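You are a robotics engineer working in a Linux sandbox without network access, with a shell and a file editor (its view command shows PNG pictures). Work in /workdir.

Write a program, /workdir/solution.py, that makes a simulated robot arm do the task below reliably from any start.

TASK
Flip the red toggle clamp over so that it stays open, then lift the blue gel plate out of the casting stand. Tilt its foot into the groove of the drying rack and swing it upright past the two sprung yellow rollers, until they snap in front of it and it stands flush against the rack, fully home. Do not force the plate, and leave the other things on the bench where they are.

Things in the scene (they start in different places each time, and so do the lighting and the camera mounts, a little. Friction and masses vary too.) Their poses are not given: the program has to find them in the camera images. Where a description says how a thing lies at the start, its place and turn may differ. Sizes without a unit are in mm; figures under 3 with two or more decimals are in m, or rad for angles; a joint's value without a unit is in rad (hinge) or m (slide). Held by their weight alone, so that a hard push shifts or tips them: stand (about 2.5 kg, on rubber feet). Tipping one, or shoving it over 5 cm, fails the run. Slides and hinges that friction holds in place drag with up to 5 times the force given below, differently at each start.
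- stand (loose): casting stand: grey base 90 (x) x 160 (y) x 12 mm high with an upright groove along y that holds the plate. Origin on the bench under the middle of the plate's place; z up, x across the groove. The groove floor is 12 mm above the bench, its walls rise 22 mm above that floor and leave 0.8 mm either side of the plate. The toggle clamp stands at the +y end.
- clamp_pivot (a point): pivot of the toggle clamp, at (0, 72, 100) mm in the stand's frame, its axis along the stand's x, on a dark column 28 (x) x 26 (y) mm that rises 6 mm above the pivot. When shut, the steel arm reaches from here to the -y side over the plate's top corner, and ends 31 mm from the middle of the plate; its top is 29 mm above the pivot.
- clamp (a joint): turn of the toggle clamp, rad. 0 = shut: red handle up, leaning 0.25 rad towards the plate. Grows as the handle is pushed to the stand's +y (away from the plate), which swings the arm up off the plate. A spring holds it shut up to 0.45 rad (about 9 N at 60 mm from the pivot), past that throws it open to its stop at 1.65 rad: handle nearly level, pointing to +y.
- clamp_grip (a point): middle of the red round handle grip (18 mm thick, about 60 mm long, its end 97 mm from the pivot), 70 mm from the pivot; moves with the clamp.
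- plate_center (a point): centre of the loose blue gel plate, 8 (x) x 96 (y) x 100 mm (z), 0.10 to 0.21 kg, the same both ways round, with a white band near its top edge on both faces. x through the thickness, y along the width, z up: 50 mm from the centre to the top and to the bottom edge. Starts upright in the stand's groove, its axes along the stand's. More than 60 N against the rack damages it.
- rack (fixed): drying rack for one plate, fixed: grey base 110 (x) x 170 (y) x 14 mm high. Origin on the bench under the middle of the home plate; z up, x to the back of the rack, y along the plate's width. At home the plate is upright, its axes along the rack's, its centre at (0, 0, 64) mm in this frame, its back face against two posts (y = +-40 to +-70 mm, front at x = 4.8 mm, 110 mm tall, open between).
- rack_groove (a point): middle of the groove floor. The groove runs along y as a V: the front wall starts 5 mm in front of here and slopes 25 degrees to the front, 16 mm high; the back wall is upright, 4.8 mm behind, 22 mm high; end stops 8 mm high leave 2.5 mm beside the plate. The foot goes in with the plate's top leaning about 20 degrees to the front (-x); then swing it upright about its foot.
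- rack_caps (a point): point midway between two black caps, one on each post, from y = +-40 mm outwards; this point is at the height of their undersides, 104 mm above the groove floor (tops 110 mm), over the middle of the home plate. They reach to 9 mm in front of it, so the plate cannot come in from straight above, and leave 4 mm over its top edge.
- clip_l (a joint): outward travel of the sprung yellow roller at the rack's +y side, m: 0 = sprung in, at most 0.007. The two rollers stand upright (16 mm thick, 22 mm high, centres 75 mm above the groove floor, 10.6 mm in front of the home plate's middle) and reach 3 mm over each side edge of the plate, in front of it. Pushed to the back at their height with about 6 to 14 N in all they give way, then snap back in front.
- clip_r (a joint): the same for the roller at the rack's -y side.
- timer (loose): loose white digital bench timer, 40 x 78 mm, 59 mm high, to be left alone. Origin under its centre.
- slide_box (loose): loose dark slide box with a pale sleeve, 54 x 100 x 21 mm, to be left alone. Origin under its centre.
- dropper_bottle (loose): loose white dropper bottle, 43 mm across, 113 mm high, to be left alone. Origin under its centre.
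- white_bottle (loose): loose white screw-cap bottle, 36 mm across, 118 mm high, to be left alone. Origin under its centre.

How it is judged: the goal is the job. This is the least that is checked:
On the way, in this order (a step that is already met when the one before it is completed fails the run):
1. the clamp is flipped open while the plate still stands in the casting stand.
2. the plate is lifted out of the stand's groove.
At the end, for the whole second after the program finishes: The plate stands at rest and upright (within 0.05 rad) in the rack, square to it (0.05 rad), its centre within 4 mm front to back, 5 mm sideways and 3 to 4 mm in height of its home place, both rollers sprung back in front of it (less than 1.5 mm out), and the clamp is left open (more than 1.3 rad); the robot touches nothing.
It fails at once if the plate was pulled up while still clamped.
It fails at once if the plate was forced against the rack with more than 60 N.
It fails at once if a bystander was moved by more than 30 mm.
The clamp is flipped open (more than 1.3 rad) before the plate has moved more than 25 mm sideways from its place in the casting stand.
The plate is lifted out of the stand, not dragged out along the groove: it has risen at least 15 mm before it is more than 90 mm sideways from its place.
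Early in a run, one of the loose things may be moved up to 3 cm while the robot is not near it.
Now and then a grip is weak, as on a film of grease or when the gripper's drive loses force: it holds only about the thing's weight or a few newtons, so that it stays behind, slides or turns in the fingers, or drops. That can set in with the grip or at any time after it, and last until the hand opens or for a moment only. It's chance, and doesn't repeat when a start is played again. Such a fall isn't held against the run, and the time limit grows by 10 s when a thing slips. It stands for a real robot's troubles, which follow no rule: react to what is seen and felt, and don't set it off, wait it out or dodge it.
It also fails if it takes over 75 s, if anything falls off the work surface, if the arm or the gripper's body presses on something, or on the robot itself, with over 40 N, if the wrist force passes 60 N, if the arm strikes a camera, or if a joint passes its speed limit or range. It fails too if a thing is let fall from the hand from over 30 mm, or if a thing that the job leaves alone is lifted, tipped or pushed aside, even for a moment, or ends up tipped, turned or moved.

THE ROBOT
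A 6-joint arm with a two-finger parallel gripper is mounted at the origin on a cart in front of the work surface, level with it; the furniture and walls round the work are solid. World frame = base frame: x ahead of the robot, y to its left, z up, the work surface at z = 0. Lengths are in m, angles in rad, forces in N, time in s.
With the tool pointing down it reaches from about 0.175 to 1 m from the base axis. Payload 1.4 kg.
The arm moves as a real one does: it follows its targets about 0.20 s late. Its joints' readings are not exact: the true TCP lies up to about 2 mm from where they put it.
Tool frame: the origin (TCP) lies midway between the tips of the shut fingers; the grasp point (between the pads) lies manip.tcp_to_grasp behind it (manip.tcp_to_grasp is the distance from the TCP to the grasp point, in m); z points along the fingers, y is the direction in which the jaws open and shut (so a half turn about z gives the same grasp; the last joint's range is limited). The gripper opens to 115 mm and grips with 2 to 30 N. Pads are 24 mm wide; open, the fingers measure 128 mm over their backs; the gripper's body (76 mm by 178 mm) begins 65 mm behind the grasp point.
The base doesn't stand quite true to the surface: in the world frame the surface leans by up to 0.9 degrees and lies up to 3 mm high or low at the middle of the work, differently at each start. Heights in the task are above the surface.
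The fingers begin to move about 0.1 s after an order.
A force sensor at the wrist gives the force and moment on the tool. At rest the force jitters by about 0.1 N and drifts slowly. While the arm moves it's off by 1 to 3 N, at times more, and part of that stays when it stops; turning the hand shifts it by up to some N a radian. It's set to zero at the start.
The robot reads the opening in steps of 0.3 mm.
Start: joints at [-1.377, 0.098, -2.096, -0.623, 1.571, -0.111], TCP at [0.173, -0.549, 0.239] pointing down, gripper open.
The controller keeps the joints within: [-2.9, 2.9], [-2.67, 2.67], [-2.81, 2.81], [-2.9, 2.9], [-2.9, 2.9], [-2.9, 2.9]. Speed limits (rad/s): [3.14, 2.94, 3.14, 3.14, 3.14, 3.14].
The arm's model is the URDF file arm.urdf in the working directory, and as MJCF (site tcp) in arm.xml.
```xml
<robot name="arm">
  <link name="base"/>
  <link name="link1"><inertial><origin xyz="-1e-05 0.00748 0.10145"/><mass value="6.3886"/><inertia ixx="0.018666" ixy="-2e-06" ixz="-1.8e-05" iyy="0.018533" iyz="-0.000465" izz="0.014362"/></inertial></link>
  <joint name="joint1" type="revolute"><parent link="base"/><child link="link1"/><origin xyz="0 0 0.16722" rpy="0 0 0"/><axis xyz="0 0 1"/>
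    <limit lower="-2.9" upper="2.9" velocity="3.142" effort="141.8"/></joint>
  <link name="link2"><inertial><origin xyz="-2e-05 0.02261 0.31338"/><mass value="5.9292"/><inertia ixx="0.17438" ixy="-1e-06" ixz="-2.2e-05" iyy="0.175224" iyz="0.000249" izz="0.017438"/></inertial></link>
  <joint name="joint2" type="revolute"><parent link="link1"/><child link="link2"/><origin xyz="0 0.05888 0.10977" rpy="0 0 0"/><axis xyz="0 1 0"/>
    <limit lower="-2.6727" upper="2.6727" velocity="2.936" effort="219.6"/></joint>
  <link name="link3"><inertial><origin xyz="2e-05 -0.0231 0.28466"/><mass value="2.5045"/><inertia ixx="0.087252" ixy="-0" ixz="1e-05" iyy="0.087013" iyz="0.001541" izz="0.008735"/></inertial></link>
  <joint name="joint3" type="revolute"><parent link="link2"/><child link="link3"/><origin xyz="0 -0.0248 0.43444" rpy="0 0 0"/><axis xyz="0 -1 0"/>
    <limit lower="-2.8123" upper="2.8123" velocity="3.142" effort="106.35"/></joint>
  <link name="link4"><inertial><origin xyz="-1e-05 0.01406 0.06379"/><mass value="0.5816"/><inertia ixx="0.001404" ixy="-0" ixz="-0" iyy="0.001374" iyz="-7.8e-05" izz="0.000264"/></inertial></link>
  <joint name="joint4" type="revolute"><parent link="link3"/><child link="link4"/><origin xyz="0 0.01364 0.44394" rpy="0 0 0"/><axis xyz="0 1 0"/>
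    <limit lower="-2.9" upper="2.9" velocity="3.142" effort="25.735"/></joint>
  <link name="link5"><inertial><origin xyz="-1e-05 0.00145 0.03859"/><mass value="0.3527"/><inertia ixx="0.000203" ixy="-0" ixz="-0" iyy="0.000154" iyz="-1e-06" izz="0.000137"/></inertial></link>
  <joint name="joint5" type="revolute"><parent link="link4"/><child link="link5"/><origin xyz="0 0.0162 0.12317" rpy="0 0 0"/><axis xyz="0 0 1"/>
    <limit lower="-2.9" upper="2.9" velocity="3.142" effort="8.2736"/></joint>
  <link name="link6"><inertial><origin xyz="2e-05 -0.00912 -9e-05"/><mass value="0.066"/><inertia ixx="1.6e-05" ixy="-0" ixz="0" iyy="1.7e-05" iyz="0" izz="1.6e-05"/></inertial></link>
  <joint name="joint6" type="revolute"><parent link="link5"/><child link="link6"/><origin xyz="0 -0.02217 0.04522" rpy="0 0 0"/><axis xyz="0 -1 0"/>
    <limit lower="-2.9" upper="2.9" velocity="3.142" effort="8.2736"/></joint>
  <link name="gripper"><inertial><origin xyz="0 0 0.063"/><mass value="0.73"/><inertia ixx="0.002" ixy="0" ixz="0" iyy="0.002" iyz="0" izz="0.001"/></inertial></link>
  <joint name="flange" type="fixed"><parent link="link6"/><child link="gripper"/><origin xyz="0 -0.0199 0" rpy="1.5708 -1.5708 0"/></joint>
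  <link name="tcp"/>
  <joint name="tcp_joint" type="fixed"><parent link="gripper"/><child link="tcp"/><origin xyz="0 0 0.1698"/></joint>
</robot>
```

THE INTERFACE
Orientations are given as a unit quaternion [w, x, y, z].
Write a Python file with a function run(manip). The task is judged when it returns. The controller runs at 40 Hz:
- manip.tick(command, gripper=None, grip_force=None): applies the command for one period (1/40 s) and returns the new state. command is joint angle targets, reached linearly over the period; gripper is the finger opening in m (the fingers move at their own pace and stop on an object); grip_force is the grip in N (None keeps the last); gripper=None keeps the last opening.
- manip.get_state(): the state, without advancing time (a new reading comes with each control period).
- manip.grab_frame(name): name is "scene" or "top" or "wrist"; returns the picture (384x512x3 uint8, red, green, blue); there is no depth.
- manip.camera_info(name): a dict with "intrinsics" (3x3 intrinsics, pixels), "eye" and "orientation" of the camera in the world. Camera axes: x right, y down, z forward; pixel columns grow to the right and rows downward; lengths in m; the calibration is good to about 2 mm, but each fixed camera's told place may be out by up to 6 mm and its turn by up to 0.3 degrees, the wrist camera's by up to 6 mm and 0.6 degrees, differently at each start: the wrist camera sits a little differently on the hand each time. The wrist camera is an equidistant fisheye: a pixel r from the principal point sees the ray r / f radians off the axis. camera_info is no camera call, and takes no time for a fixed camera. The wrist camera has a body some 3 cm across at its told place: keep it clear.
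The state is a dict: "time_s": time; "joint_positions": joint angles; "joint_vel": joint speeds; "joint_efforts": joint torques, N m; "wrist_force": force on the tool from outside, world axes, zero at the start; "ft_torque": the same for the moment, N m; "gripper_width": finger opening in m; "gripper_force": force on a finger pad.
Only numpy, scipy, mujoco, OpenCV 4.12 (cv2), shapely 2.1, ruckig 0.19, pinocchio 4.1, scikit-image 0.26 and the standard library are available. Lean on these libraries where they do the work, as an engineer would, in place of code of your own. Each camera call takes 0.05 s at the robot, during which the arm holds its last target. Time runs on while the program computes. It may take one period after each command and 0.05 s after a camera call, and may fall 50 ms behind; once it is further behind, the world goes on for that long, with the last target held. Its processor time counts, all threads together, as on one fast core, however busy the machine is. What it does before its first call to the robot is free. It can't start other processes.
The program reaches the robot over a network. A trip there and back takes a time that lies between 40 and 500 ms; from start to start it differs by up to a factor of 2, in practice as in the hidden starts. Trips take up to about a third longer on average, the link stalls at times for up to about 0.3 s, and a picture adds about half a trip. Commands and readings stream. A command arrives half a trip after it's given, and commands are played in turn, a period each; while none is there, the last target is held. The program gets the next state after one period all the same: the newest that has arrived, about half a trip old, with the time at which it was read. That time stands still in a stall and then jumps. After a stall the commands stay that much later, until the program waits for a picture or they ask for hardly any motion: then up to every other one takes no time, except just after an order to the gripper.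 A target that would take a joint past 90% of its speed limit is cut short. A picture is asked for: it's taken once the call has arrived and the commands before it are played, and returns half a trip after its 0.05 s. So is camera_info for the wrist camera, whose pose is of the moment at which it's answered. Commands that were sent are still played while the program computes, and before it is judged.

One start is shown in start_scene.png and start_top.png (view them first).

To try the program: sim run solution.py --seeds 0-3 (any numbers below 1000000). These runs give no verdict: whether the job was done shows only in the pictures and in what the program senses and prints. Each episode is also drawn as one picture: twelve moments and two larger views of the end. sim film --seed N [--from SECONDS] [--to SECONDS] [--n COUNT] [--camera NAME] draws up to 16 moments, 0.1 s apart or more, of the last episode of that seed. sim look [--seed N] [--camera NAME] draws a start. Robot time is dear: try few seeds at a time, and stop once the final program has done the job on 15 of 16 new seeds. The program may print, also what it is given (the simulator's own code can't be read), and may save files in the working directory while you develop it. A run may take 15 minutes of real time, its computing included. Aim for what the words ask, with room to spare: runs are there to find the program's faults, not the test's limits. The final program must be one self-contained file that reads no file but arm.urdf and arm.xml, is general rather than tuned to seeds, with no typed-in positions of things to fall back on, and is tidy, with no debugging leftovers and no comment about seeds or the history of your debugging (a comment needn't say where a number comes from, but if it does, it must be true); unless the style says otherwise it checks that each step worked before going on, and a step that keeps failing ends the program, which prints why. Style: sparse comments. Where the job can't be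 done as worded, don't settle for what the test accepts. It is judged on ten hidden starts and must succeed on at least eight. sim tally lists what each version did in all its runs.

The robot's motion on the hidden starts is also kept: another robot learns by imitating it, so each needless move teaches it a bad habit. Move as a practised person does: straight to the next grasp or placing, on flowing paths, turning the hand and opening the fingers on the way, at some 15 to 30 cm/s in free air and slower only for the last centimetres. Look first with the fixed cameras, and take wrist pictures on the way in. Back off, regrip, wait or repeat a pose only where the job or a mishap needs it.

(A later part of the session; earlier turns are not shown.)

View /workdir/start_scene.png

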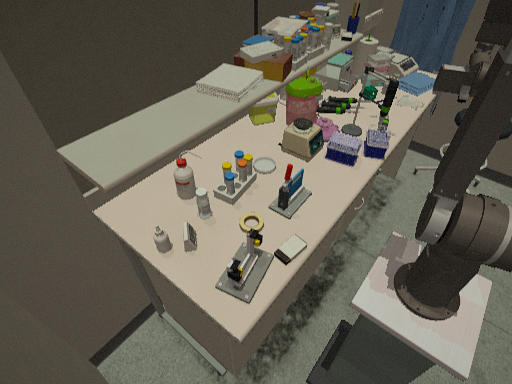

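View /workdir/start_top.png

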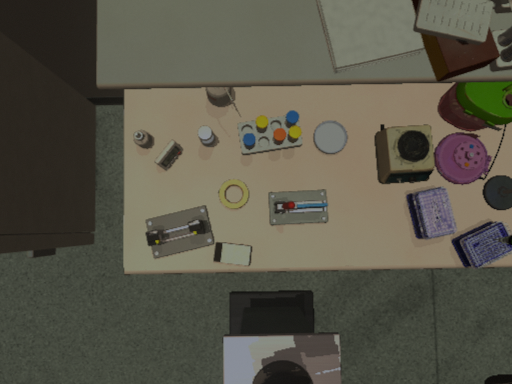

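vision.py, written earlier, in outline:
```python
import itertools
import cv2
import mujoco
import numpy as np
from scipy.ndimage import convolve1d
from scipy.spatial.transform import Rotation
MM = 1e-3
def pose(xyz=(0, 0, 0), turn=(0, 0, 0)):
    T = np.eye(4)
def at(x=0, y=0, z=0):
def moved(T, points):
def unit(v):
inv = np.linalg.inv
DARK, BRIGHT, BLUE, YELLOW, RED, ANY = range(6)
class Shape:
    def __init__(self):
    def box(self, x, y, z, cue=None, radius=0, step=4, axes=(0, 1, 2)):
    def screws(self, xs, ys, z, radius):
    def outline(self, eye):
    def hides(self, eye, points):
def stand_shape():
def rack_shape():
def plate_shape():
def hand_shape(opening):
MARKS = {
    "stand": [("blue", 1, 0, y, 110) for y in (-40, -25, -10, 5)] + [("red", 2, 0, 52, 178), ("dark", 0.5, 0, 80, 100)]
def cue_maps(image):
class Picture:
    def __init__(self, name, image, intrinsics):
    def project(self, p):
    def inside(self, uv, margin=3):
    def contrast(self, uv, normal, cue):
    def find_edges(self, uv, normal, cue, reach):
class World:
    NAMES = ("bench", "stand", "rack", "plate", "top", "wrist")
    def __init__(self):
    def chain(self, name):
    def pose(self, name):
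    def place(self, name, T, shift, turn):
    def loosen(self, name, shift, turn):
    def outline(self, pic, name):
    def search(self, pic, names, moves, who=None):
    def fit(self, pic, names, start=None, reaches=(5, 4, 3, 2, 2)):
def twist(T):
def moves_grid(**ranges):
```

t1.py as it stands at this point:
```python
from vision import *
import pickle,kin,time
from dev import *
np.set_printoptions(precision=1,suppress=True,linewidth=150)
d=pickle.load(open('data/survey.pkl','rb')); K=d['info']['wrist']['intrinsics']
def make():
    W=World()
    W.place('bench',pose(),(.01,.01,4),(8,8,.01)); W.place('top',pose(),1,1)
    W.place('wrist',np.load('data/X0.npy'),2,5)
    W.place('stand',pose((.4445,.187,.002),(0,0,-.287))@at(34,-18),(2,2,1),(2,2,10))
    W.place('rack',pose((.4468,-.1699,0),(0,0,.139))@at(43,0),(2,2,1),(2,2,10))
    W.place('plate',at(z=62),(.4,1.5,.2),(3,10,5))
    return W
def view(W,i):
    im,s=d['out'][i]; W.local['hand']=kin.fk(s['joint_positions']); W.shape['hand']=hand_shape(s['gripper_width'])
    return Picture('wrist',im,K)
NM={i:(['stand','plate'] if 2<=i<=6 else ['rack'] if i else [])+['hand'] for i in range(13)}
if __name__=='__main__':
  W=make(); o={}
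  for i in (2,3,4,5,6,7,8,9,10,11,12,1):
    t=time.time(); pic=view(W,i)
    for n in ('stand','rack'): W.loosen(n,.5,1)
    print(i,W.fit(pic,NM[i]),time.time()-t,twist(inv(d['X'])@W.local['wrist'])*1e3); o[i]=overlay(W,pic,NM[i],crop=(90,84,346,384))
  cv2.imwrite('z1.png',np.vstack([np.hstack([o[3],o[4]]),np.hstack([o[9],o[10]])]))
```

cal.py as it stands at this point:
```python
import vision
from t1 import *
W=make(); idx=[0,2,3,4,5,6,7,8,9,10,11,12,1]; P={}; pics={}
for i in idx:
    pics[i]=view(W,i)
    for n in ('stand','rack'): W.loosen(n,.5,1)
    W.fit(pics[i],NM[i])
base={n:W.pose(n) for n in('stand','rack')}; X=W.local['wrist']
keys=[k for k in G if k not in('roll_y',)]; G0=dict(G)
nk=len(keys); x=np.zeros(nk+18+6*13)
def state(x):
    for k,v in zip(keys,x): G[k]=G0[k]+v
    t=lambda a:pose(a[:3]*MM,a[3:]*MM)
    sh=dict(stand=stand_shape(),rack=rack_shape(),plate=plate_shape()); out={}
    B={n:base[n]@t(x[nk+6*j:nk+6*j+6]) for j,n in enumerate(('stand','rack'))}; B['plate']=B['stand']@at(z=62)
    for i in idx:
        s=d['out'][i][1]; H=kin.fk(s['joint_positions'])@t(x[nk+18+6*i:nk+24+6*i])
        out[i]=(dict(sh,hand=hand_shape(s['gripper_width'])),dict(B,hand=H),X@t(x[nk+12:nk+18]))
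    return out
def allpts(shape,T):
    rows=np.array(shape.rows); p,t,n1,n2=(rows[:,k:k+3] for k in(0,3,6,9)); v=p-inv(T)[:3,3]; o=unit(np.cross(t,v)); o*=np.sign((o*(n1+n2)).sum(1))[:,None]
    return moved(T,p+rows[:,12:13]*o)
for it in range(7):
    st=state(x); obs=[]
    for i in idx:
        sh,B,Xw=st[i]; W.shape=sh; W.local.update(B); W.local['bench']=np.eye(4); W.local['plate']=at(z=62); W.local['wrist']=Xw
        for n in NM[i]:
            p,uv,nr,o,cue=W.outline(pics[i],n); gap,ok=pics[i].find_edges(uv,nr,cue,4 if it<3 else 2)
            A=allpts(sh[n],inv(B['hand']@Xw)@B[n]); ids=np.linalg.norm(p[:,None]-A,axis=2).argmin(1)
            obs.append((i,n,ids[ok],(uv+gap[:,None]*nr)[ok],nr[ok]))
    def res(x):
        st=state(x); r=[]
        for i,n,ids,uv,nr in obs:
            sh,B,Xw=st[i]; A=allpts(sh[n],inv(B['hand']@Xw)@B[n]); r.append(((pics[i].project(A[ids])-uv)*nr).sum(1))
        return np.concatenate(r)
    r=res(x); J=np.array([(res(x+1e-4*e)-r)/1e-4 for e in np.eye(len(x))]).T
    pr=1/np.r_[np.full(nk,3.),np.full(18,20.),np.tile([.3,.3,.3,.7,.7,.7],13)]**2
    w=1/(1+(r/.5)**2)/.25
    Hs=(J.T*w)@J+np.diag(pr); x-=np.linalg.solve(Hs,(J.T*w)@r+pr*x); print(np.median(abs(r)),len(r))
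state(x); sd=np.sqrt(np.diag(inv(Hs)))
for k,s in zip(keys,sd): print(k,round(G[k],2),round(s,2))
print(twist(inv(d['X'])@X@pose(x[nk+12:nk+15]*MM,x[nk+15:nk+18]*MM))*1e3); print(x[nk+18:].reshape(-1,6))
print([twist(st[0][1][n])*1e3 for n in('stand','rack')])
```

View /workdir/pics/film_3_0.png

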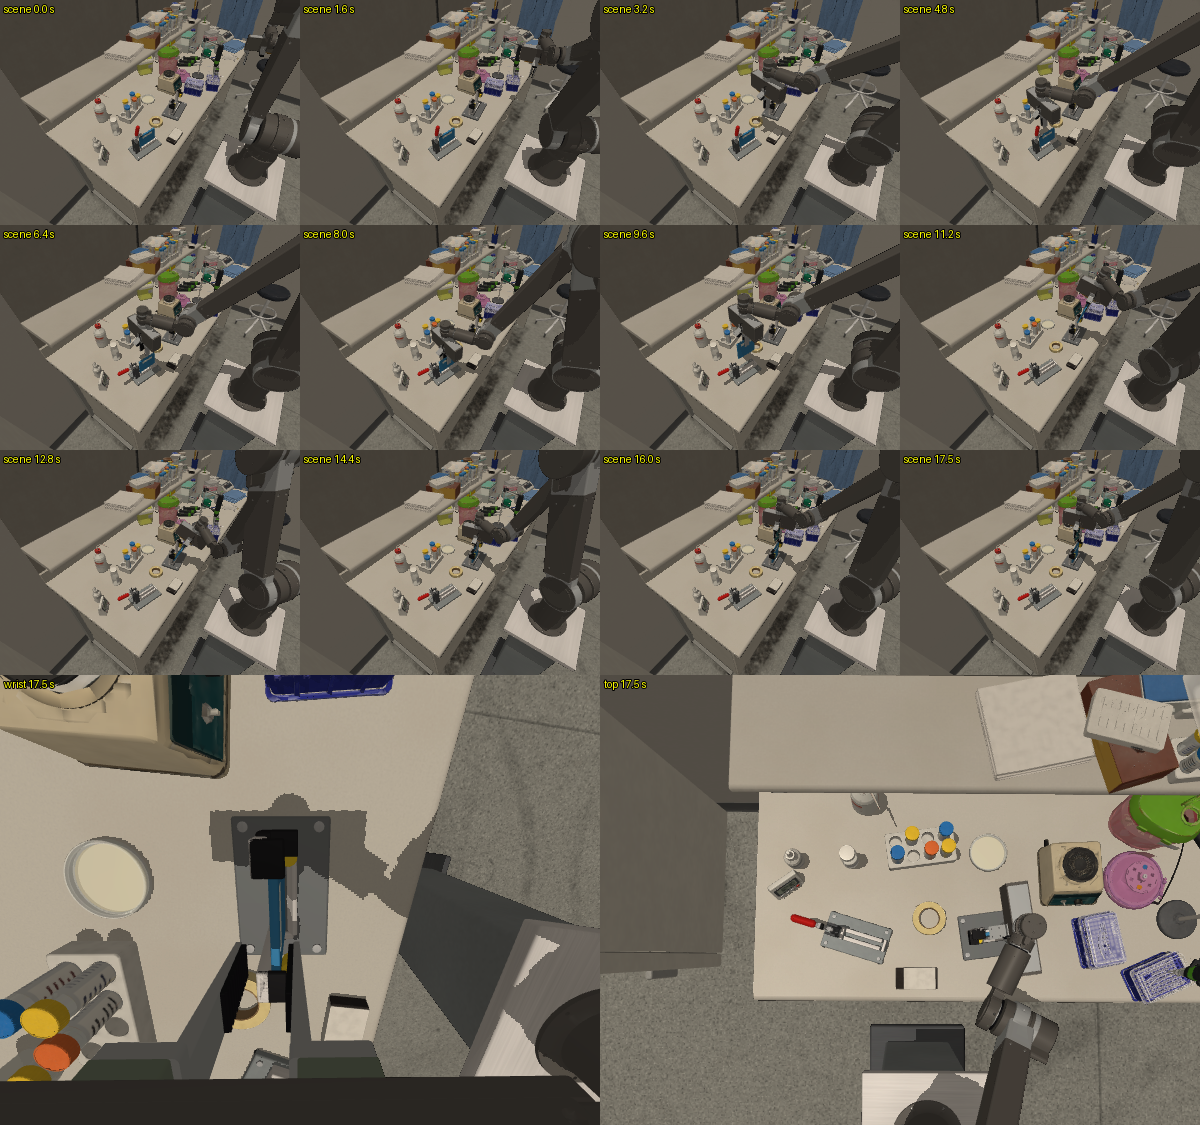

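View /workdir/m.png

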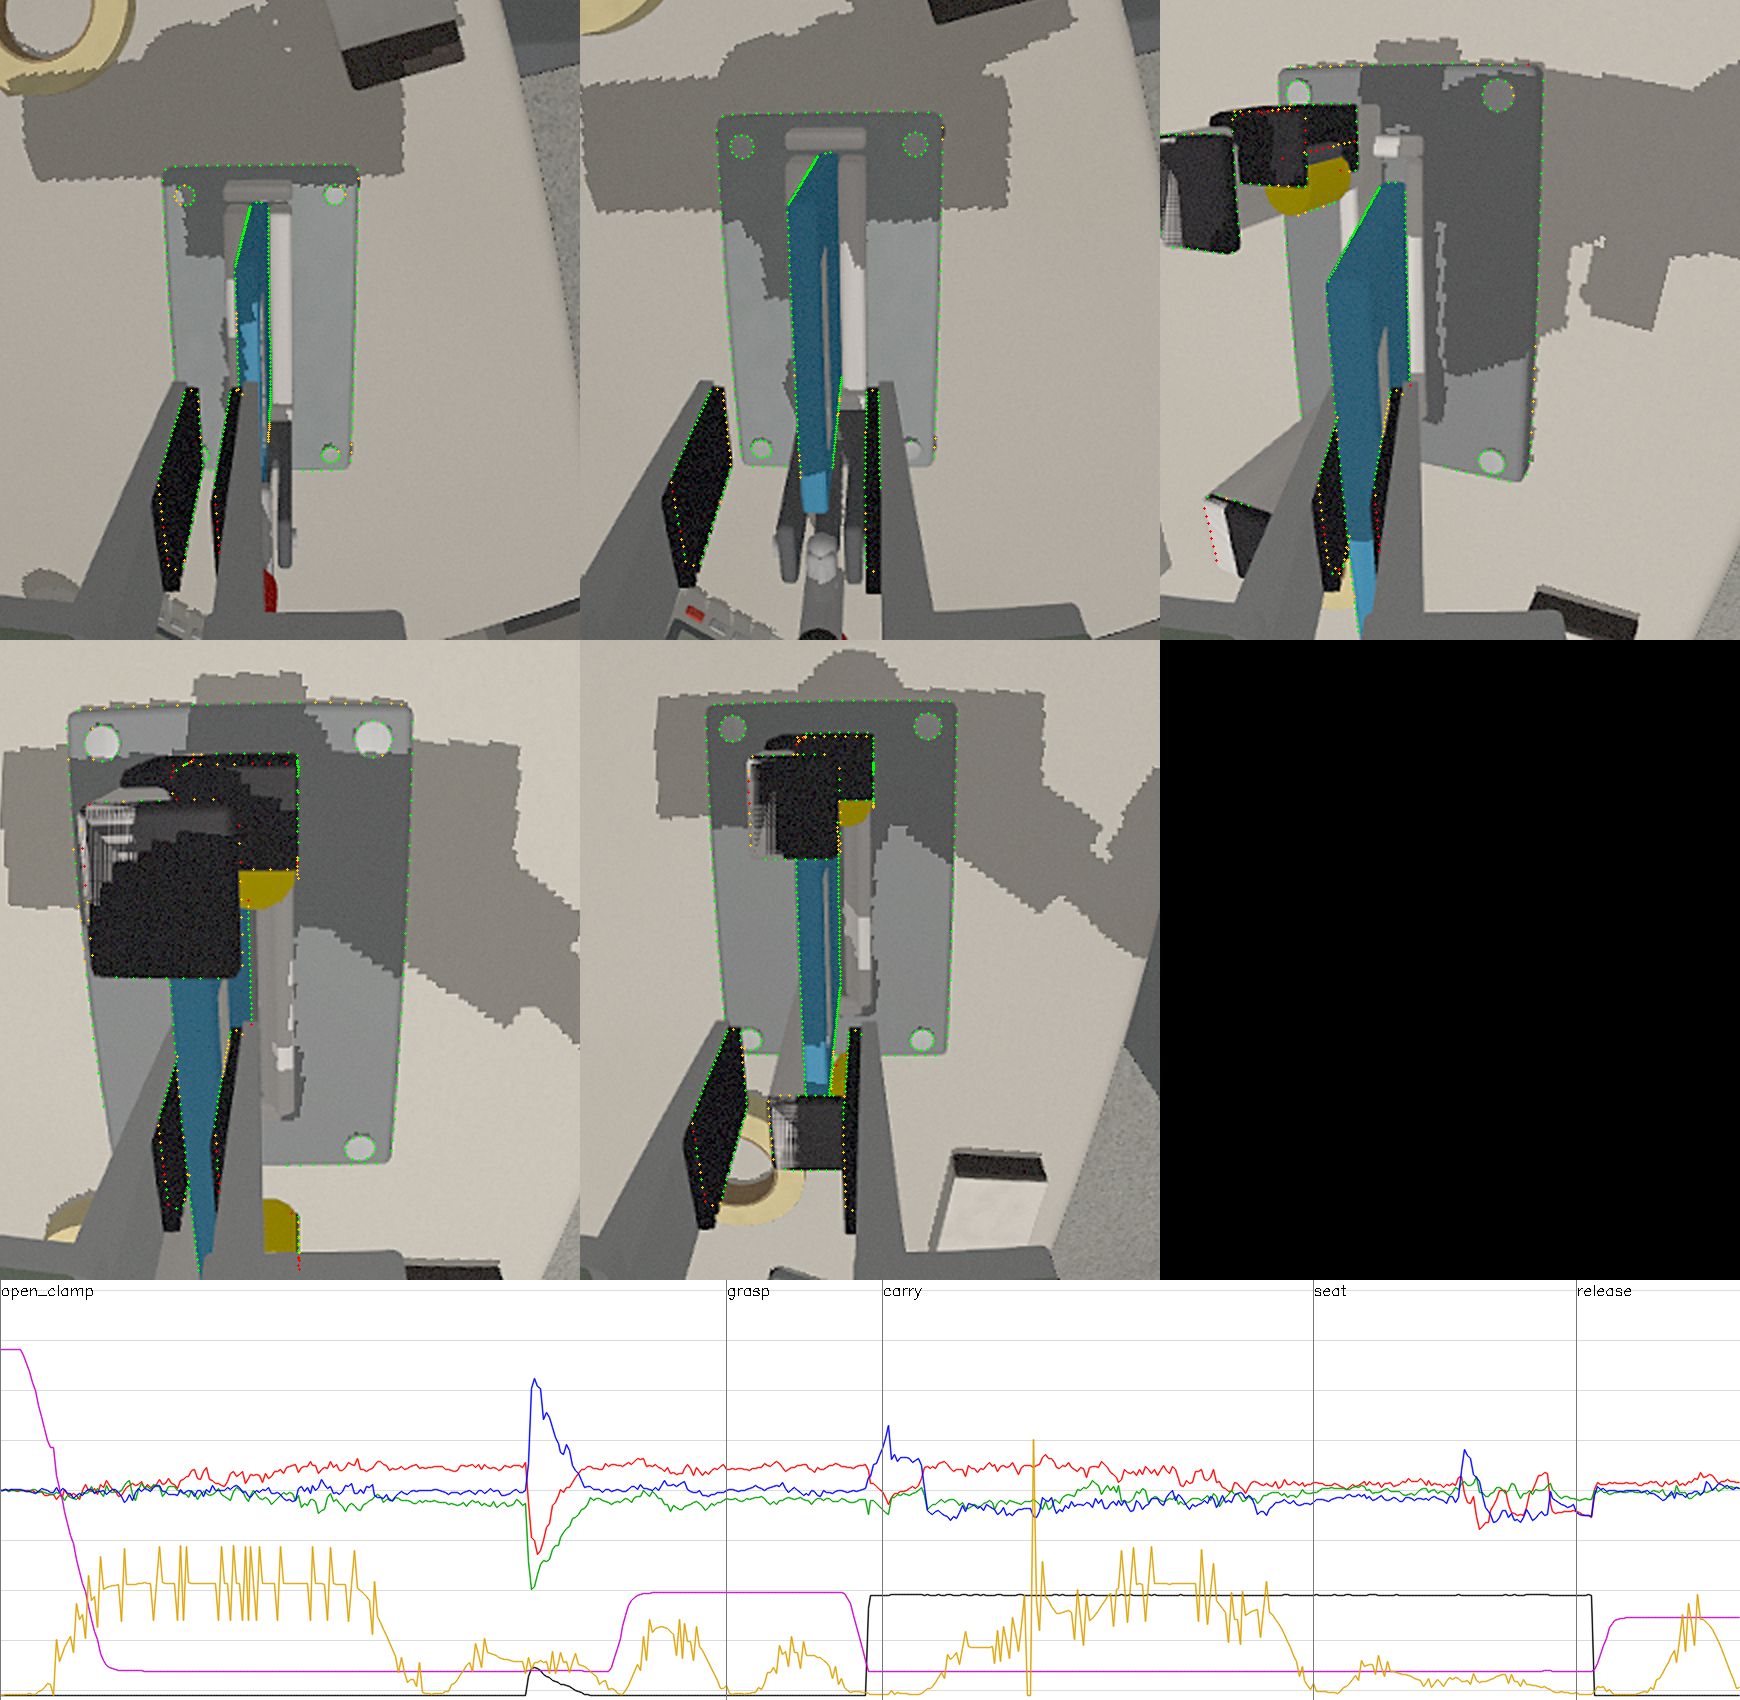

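```bash
cd /workdir; cat > patchG.py <<'E'
import vision
from vision import *
G=dict(pad_w=11,pad_t=2.8,pad_l=41.5,pad_e=.2,pad_r=.3)
def hand_shape(opening):
    s, g = Shape(), opening / MM / 2
    for k in (-1, 1):
        s.box((-G['pad_w'], G['pad_w']), (g * k, (g + G['pad_t']) * k), (-G['pad_l'], -G['pad_e']), DARK, G['pad_r'], 2)
        s.box((-12, 12), ((g + 3) * k, (g + 8) * k), (-25, 0))
        s.box((-12, 12), ((g + 3) * k, (g + 13) * k), (-80, -25))
    return s.box((-38, 10), (-89, 89), (-140, -76))
E
sed -e 's/^from t1 import \*/import t1,patchG; t1.hand_shape=patchG.hand_shape\nfrom t1 import *\nfrom patchG import G,hand_shape/' -e 's/range(7)/range(5)/' cal.py > cal2.py; OMP_NUM_THREADS=1 python cal2.py
```

```text
0.520629279235836 4646
0.29931662853831403 4718
0.2706081820111605 4829
0.2334889809272483 4626
0.22925792941011125 4700
pad_w 10.76 0.06
pad_t 2.78 0.02
pad_l 41.91 0.4
pad_e 0.53 0.41
pad_r -0.29 0.09
[-3.2 -5.2  1.3  1.5  8.   3.8]
[[ 0.   0.   0.   0.   0.   0. ]
 [-0.8  0.4 -0.1 -0.2 -1.1 -0.6]
 [ 0.2 -0.1 -0.  -0.1  0.2  0.1]
 [-0.1 -0.3 -0.1 -0.1  0.2  0.5]
 [-0.1 -0.   0.5 -0.   0.   0.5]
 [-0.1  0.1 -0.4  0.3 -0.4 -0.2]
 [-0.1  0.5  0.1 -0.5 -0.1 -1.1]
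 [-0.1  0.1 -0.3  0.1 -0.2 -0.4]
 [ 0.1 -0.3 -0.2 -0.3  0.1 -0.1]
 [ 0.1 -0.   0.2  0.1  0.4 -0. ]
 [ 0.  -0.3 -0.1 -0.1  0.5  0.4]
 [ 0.3 -0.7  0.5  0.2  0.  -0. ]
 [-0.2  0.2 -0.2  0.3 -0.   0.1]]
[array([ 472.7,  161.5,    3. ,    9.4,   -2.7, -295. ]), array([ 488.8, -164. ,   -0.1,   10.3,   -3.9,  135. ])]
```

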